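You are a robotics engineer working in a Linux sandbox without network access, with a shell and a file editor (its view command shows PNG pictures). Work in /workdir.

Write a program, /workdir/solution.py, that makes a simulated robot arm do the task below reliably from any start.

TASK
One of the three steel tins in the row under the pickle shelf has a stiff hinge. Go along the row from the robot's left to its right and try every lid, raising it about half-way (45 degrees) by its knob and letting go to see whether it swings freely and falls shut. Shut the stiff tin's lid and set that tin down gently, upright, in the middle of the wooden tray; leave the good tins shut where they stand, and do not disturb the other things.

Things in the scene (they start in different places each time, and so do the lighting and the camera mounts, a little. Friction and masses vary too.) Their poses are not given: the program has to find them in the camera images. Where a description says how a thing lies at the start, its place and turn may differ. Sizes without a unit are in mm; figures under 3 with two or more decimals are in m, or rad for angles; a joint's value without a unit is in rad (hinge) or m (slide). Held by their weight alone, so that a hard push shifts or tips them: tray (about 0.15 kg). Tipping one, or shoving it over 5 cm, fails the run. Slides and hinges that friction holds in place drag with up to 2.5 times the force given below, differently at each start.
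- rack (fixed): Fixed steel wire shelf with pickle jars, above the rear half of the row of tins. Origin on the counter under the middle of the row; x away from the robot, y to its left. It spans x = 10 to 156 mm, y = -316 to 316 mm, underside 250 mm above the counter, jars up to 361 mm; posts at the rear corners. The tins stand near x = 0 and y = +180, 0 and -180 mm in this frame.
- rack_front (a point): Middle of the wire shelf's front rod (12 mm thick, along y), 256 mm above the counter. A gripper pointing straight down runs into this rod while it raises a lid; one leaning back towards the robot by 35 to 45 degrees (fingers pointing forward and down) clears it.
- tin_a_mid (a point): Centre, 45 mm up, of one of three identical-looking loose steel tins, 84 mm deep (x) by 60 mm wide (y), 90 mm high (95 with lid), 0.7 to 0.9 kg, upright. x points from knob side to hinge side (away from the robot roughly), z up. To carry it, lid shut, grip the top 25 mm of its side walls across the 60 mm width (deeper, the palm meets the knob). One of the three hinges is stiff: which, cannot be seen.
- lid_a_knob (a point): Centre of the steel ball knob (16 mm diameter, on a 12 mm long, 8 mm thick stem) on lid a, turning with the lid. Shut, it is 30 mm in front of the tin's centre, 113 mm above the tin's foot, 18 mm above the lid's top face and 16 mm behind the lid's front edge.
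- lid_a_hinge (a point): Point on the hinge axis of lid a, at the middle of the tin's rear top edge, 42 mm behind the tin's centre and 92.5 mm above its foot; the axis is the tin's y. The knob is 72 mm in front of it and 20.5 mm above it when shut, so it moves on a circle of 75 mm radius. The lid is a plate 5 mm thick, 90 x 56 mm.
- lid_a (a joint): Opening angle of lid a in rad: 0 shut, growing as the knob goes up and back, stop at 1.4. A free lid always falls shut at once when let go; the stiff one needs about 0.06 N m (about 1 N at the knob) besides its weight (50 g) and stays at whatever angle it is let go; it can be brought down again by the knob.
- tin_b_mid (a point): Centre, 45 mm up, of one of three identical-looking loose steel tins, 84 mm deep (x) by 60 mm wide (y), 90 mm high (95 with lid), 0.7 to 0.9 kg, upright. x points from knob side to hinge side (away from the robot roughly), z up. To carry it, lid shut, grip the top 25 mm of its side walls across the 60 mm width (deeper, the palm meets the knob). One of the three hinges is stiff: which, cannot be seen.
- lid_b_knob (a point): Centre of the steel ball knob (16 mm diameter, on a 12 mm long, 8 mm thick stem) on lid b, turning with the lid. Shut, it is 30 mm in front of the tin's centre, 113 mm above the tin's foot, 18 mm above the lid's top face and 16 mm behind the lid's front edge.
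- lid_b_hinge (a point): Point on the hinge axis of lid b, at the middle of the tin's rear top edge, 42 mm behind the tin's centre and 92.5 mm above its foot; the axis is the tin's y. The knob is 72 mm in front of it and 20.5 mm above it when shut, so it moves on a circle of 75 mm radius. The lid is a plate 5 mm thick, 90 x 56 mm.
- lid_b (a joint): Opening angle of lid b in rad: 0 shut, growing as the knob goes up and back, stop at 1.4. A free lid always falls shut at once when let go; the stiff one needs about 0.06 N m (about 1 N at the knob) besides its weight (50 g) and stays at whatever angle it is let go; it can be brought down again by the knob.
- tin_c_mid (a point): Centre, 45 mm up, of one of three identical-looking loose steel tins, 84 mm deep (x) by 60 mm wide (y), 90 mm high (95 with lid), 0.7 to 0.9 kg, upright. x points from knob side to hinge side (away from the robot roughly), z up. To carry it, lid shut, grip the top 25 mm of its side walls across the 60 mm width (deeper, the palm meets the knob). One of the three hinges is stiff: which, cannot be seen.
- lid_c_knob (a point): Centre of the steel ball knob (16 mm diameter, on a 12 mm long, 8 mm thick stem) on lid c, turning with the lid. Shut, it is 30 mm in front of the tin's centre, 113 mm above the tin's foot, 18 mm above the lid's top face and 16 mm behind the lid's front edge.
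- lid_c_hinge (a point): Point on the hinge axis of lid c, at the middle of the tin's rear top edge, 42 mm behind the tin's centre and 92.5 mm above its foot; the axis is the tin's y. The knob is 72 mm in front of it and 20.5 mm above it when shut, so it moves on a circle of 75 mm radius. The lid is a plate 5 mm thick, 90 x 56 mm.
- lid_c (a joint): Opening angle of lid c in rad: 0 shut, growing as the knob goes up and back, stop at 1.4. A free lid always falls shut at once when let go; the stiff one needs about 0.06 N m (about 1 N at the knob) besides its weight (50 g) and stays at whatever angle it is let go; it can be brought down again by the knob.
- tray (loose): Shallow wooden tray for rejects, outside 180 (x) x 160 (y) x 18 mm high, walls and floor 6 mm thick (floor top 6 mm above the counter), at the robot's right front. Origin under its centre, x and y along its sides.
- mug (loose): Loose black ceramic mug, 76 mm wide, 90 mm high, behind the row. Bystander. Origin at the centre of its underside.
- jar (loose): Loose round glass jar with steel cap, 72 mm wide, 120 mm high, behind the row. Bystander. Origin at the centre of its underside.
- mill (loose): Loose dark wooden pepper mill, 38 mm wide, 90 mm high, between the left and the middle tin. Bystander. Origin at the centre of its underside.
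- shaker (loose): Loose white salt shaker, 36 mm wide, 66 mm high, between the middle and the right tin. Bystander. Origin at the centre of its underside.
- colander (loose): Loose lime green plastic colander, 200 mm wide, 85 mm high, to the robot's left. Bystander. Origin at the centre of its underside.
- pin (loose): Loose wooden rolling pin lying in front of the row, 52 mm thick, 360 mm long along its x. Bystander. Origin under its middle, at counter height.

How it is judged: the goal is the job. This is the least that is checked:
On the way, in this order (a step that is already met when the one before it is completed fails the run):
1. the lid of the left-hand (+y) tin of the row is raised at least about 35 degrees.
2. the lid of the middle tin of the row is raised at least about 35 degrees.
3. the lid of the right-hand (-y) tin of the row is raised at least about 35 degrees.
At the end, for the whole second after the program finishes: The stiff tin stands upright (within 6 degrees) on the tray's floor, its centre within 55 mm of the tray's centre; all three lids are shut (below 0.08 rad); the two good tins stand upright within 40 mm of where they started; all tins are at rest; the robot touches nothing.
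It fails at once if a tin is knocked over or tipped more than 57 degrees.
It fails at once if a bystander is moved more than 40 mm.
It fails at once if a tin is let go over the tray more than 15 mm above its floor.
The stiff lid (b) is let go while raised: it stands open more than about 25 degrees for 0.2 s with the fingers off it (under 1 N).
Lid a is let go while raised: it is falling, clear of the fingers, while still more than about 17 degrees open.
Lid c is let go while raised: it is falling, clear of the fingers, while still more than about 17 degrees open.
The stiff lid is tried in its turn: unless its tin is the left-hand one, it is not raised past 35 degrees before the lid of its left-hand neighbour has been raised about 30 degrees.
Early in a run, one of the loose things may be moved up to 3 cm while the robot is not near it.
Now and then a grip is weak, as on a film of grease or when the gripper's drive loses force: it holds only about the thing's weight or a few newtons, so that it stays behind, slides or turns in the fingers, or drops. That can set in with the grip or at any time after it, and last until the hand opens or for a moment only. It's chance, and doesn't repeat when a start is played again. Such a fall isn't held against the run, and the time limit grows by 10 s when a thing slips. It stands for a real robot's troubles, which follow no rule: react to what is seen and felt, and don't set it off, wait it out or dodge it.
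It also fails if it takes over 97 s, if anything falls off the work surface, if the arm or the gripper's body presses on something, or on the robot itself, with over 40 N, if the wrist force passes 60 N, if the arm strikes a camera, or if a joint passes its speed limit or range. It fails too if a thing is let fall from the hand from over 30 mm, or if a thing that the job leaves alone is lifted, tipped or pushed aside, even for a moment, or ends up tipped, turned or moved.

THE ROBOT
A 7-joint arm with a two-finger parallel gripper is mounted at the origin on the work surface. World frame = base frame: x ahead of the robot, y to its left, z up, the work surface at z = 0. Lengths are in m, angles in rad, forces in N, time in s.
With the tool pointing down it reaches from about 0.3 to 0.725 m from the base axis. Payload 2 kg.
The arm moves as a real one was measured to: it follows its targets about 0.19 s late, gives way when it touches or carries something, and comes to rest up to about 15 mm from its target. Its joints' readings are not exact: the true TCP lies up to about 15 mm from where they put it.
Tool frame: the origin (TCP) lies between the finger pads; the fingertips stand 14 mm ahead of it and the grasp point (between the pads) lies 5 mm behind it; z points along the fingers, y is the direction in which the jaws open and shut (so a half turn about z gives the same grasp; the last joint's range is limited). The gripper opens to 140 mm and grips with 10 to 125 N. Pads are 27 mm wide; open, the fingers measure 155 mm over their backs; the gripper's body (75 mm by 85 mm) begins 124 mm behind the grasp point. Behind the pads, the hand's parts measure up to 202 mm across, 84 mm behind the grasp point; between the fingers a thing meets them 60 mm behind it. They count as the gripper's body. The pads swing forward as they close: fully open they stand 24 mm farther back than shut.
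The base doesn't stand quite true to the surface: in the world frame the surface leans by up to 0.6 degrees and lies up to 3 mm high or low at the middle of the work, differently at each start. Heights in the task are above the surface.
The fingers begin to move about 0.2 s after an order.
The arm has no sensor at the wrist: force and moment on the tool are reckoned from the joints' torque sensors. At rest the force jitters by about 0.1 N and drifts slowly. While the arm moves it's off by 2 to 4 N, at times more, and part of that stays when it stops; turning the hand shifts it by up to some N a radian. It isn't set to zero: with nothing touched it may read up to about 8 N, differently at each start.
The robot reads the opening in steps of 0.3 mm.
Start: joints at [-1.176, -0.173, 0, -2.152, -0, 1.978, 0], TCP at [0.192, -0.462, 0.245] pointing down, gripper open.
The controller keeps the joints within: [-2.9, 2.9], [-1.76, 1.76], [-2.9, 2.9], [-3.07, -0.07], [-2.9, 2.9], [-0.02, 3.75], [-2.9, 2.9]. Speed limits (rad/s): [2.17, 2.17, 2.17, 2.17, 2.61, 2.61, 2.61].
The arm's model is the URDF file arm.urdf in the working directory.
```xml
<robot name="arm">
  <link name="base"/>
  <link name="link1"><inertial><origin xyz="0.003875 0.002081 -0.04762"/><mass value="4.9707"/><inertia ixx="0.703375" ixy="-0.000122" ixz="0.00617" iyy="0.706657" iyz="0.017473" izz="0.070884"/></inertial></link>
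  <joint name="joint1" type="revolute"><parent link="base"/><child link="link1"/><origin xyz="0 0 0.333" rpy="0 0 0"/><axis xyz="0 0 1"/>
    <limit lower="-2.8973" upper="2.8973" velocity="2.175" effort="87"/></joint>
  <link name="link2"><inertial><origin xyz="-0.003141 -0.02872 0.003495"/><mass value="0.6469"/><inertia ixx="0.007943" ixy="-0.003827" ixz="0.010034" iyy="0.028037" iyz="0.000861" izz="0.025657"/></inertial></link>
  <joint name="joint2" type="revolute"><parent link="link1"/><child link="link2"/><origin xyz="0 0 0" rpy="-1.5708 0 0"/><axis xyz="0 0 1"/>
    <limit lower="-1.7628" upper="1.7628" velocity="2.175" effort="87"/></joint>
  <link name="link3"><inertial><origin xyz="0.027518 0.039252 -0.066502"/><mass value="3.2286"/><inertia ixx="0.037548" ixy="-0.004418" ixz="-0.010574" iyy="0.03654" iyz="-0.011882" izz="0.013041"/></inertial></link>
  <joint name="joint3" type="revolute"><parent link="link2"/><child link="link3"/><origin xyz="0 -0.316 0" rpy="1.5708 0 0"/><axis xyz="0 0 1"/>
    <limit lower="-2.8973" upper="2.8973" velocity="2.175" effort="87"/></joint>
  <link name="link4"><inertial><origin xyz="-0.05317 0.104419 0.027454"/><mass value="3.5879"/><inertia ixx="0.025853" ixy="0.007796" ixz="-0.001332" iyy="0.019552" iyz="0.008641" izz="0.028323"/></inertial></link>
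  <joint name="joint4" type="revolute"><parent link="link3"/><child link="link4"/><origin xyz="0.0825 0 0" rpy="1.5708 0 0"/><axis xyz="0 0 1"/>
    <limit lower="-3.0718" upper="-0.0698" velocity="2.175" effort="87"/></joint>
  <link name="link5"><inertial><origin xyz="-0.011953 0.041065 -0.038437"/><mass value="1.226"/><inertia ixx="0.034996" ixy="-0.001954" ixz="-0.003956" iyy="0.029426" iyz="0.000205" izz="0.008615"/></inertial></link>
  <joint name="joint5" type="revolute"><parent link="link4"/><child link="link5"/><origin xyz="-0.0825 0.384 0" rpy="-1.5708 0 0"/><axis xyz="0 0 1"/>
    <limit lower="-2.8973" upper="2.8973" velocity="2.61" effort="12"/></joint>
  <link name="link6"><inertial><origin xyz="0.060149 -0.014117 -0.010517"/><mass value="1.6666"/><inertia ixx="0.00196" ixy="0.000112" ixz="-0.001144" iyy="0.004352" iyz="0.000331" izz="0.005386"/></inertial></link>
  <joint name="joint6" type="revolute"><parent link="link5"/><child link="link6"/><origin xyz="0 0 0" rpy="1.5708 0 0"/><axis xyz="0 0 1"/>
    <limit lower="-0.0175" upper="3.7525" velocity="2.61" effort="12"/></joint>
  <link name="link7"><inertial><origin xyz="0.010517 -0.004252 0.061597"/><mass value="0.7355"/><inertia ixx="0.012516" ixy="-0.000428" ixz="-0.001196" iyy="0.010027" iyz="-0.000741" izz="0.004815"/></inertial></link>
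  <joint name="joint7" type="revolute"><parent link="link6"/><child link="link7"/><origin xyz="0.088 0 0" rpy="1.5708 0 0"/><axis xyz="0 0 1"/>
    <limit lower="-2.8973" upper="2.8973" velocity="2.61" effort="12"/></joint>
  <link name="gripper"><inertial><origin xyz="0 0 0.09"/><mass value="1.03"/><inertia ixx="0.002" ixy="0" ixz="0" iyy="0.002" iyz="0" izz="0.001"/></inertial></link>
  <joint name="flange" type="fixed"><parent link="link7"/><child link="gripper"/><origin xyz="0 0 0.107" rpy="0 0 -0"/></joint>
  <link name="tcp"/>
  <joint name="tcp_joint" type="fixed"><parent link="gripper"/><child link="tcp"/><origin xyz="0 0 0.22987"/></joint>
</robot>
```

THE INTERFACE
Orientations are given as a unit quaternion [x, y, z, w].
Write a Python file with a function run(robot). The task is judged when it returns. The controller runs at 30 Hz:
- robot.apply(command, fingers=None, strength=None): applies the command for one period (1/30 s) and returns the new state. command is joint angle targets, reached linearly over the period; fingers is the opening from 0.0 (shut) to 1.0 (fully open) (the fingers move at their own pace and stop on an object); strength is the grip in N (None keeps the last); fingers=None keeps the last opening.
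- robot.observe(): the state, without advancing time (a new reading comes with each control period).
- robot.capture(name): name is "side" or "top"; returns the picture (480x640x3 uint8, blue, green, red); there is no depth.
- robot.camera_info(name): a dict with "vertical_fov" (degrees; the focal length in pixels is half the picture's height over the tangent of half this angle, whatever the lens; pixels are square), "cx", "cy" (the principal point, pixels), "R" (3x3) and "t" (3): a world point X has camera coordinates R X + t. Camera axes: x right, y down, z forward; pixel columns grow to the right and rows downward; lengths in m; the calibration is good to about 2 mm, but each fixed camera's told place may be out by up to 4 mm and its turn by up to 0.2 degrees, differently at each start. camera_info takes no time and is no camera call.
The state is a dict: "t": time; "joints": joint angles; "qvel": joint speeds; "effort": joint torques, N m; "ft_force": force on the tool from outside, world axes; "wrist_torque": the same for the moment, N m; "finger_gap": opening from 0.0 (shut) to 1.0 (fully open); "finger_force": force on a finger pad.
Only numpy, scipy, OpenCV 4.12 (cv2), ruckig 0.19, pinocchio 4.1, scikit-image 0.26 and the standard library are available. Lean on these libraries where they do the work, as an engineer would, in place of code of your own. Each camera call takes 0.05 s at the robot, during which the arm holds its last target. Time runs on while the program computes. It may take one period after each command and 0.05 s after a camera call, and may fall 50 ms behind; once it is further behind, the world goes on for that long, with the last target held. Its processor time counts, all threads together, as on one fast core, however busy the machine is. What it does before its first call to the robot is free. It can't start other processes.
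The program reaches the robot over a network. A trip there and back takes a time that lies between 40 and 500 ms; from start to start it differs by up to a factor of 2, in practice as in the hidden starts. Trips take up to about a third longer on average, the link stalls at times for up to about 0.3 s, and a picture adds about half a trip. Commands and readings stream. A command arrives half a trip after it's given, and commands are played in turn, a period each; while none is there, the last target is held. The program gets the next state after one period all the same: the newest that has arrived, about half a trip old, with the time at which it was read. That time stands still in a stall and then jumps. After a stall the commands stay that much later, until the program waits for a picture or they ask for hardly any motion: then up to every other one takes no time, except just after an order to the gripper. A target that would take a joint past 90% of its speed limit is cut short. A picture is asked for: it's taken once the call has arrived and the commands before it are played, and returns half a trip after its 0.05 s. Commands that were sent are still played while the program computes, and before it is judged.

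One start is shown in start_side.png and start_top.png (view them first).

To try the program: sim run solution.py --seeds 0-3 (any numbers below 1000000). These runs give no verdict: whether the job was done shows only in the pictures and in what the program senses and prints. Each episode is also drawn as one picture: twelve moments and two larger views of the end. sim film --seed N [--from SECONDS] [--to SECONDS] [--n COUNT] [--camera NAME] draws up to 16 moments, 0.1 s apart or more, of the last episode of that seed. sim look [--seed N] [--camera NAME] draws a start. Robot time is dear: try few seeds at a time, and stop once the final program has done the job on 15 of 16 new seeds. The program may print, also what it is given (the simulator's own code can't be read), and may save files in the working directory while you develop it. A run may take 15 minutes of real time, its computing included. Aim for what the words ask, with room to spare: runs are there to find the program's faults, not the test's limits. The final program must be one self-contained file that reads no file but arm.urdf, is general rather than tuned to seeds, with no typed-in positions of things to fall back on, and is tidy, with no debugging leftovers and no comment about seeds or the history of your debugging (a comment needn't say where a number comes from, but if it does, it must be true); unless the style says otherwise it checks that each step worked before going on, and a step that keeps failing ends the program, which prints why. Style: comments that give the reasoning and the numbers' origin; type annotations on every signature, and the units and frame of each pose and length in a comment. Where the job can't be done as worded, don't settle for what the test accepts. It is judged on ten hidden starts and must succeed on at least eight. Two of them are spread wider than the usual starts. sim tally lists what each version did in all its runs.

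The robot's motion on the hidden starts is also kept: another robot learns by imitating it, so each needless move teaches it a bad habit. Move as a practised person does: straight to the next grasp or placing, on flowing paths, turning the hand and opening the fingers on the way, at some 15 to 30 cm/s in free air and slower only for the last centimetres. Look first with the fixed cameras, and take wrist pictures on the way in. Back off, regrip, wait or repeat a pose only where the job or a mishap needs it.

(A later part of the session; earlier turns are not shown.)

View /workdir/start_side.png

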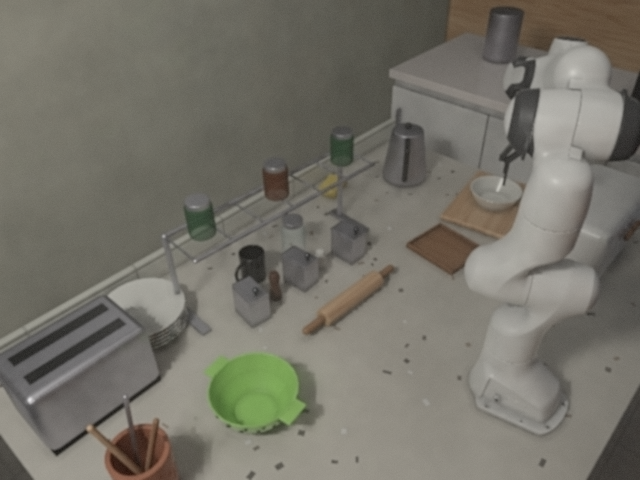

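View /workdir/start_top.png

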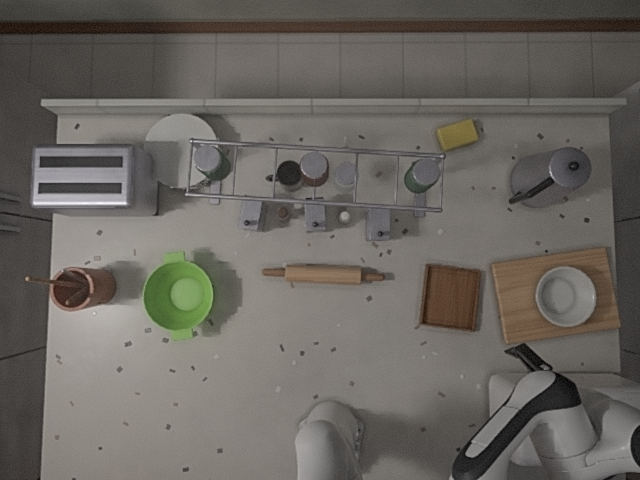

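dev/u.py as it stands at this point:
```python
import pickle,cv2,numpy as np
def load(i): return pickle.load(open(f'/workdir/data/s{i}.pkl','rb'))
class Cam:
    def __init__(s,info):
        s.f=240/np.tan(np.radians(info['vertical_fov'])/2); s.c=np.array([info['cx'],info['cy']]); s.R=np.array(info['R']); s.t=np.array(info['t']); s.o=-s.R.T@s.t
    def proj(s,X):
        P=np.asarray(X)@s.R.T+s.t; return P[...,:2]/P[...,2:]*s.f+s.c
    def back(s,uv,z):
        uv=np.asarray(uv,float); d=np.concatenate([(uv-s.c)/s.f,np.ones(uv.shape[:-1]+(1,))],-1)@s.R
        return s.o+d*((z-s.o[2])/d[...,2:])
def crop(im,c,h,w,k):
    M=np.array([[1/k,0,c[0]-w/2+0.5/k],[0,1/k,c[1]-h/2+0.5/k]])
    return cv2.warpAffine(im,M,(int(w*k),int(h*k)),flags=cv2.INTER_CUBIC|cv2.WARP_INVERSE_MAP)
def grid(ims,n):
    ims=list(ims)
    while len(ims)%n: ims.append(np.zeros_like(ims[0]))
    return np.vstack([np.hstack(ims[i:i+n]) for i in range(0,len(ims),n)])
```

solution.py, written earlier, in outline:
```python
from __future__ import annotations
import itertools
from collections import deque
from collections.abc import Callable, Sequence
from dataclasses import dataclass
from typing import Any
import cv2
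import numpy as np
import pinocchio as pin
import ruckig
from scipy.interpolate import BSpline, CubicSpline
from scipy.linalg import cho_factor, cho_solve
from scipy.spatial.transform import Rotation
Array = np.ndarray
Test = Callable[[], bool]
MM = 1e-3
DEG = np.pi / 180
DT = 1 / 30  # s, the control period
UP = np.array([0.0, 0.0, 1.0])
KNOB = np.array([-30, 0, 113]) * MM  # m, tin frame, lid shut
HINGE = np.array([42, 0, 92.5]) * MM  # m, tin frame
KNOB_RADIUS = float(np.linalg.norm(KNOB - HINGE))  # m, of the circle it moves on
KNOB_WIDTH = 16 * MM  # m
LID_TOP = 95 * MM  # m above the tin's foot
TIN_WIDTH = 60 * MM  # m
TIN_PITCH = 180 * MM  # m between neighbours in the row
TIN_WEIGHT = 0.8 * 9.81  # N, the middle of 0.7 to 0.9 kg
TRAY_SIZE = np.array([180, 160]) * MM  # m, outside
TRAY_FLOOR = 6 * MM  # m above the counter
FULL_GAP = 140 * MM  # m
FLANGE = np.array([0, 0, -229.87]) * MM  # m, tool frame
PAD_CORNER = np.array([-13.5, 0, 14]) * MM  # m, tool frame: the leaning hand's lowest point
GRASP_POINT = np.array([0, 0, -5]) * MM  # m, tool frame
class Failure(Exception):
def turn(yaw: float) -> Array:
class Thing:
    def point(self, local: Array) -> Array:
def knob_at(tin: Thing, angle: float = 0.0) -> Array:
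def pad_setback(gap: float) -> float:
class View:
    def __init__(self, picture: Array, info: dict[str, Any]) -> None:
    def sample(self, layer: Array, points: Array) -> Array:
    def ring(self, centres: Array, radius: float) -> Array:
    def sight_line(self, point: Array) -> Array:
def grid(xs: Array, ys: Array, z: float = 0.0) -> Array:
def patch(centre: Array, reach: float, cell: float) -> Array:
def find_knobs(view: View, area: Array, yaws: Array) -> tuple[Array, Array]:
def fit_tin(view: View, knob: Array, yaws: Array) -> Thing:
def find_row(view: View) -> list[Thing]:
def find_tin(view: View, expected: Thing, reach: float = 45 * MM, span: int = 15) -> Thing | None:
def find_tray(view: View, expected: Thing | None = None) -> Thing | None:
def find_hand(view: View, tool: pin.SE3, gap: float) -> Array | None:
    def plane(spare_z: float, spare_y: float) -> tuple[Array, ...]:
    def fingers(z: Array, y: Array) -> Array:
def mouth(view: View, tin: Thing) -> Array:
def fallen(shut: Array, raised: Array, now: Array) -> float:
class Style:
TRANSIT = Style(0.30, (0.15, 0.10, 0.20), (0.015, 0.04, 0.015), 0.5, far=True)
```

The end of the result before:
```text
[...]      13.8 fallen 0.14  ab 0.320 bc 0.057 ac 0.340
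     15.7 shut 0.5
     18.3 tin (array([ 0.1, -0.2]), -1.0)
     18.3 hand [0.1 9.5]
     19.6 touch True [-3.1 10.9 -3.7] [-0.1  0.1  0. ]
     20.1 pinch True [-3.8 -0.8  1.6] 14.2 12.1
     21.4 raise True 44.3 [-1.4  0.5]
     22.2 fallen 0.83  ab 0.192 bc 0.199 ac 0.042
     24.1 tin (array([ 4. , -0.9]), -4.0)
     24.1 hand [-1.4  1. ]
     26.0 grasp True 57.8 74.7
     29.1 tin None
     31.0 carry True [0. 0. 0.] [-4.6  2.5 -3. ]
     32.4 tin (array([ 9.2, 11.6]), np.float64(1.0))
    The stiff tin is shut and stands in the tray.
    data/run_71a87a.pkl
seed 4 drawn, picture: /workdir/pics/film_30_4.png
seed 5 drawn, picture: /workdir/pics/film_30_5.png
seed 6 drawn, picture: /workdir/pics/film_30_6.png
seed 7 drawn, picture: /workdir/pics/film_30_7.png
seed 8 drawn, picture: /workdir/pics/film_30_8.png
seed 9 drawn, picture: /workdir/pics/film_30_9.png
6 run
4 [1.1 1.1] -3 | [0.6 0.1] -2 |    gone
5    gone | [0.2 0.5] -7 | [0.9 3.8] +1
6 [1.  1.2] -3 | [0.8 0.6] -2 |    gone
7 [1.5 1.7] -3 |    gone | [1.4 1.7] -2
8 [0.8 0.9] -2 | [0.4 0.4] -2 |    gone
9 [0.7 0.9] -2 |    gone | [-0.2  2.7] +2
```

```bash
cd /workdir; python - <<'E'
import sys; sys.path[:0]=['dev','.']
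from u import *; import solution as S
np.set_printoptions(precision=1,suppress=True)
K=S.Kinematics();T=[]
for sd in range(1,10):
    d=pickle.load(open('data/r%s.pkl'%sd,'rb')); p=[p for p in d['pics'] if p[0]=='top'][-2]; v=S.View(p[1],d['top']); tool=K.pose(p[2]['joints'])
    r=S.find_hand(v,tool,p[2]['finger_gap']*.14+.002); print(sd,None if r is None else r*1e3)
    T.append(cv2.convertScaleAbs(crop(p[1],Cam(d['top']).proj(tool.translation),70,70,5),alpha=1.7))
cv2.imwrite('/tmp/b.png',grid(T,5))
E
mkdir -p data/looks; time (for s in $(seq 18 110); do f=$(sim look --seed $s --camera top | awk '{print $2}'); mv $f data/looks/$s.png; done); python -c "
import cv2; print(cv2.imread('/workdir/data/looks/18.png').shape)"; ls data/looks | wc -l
```

View /tmp/b.png

```text
1 [-8.7 19.1  0. ]
2 [-1.8  2.4  0. ]
3 None
4 [-6.9 11.8  0. ]
5 [-4.1 11.6  0. ]
6 [-1.8  9.2  0. ]
7 None
8 [-6.1  9.2  0. ]
9 None
(480, 640, 3)
93

real	4m53.731s
user	0m4.064s
sys	0m1.244s
```

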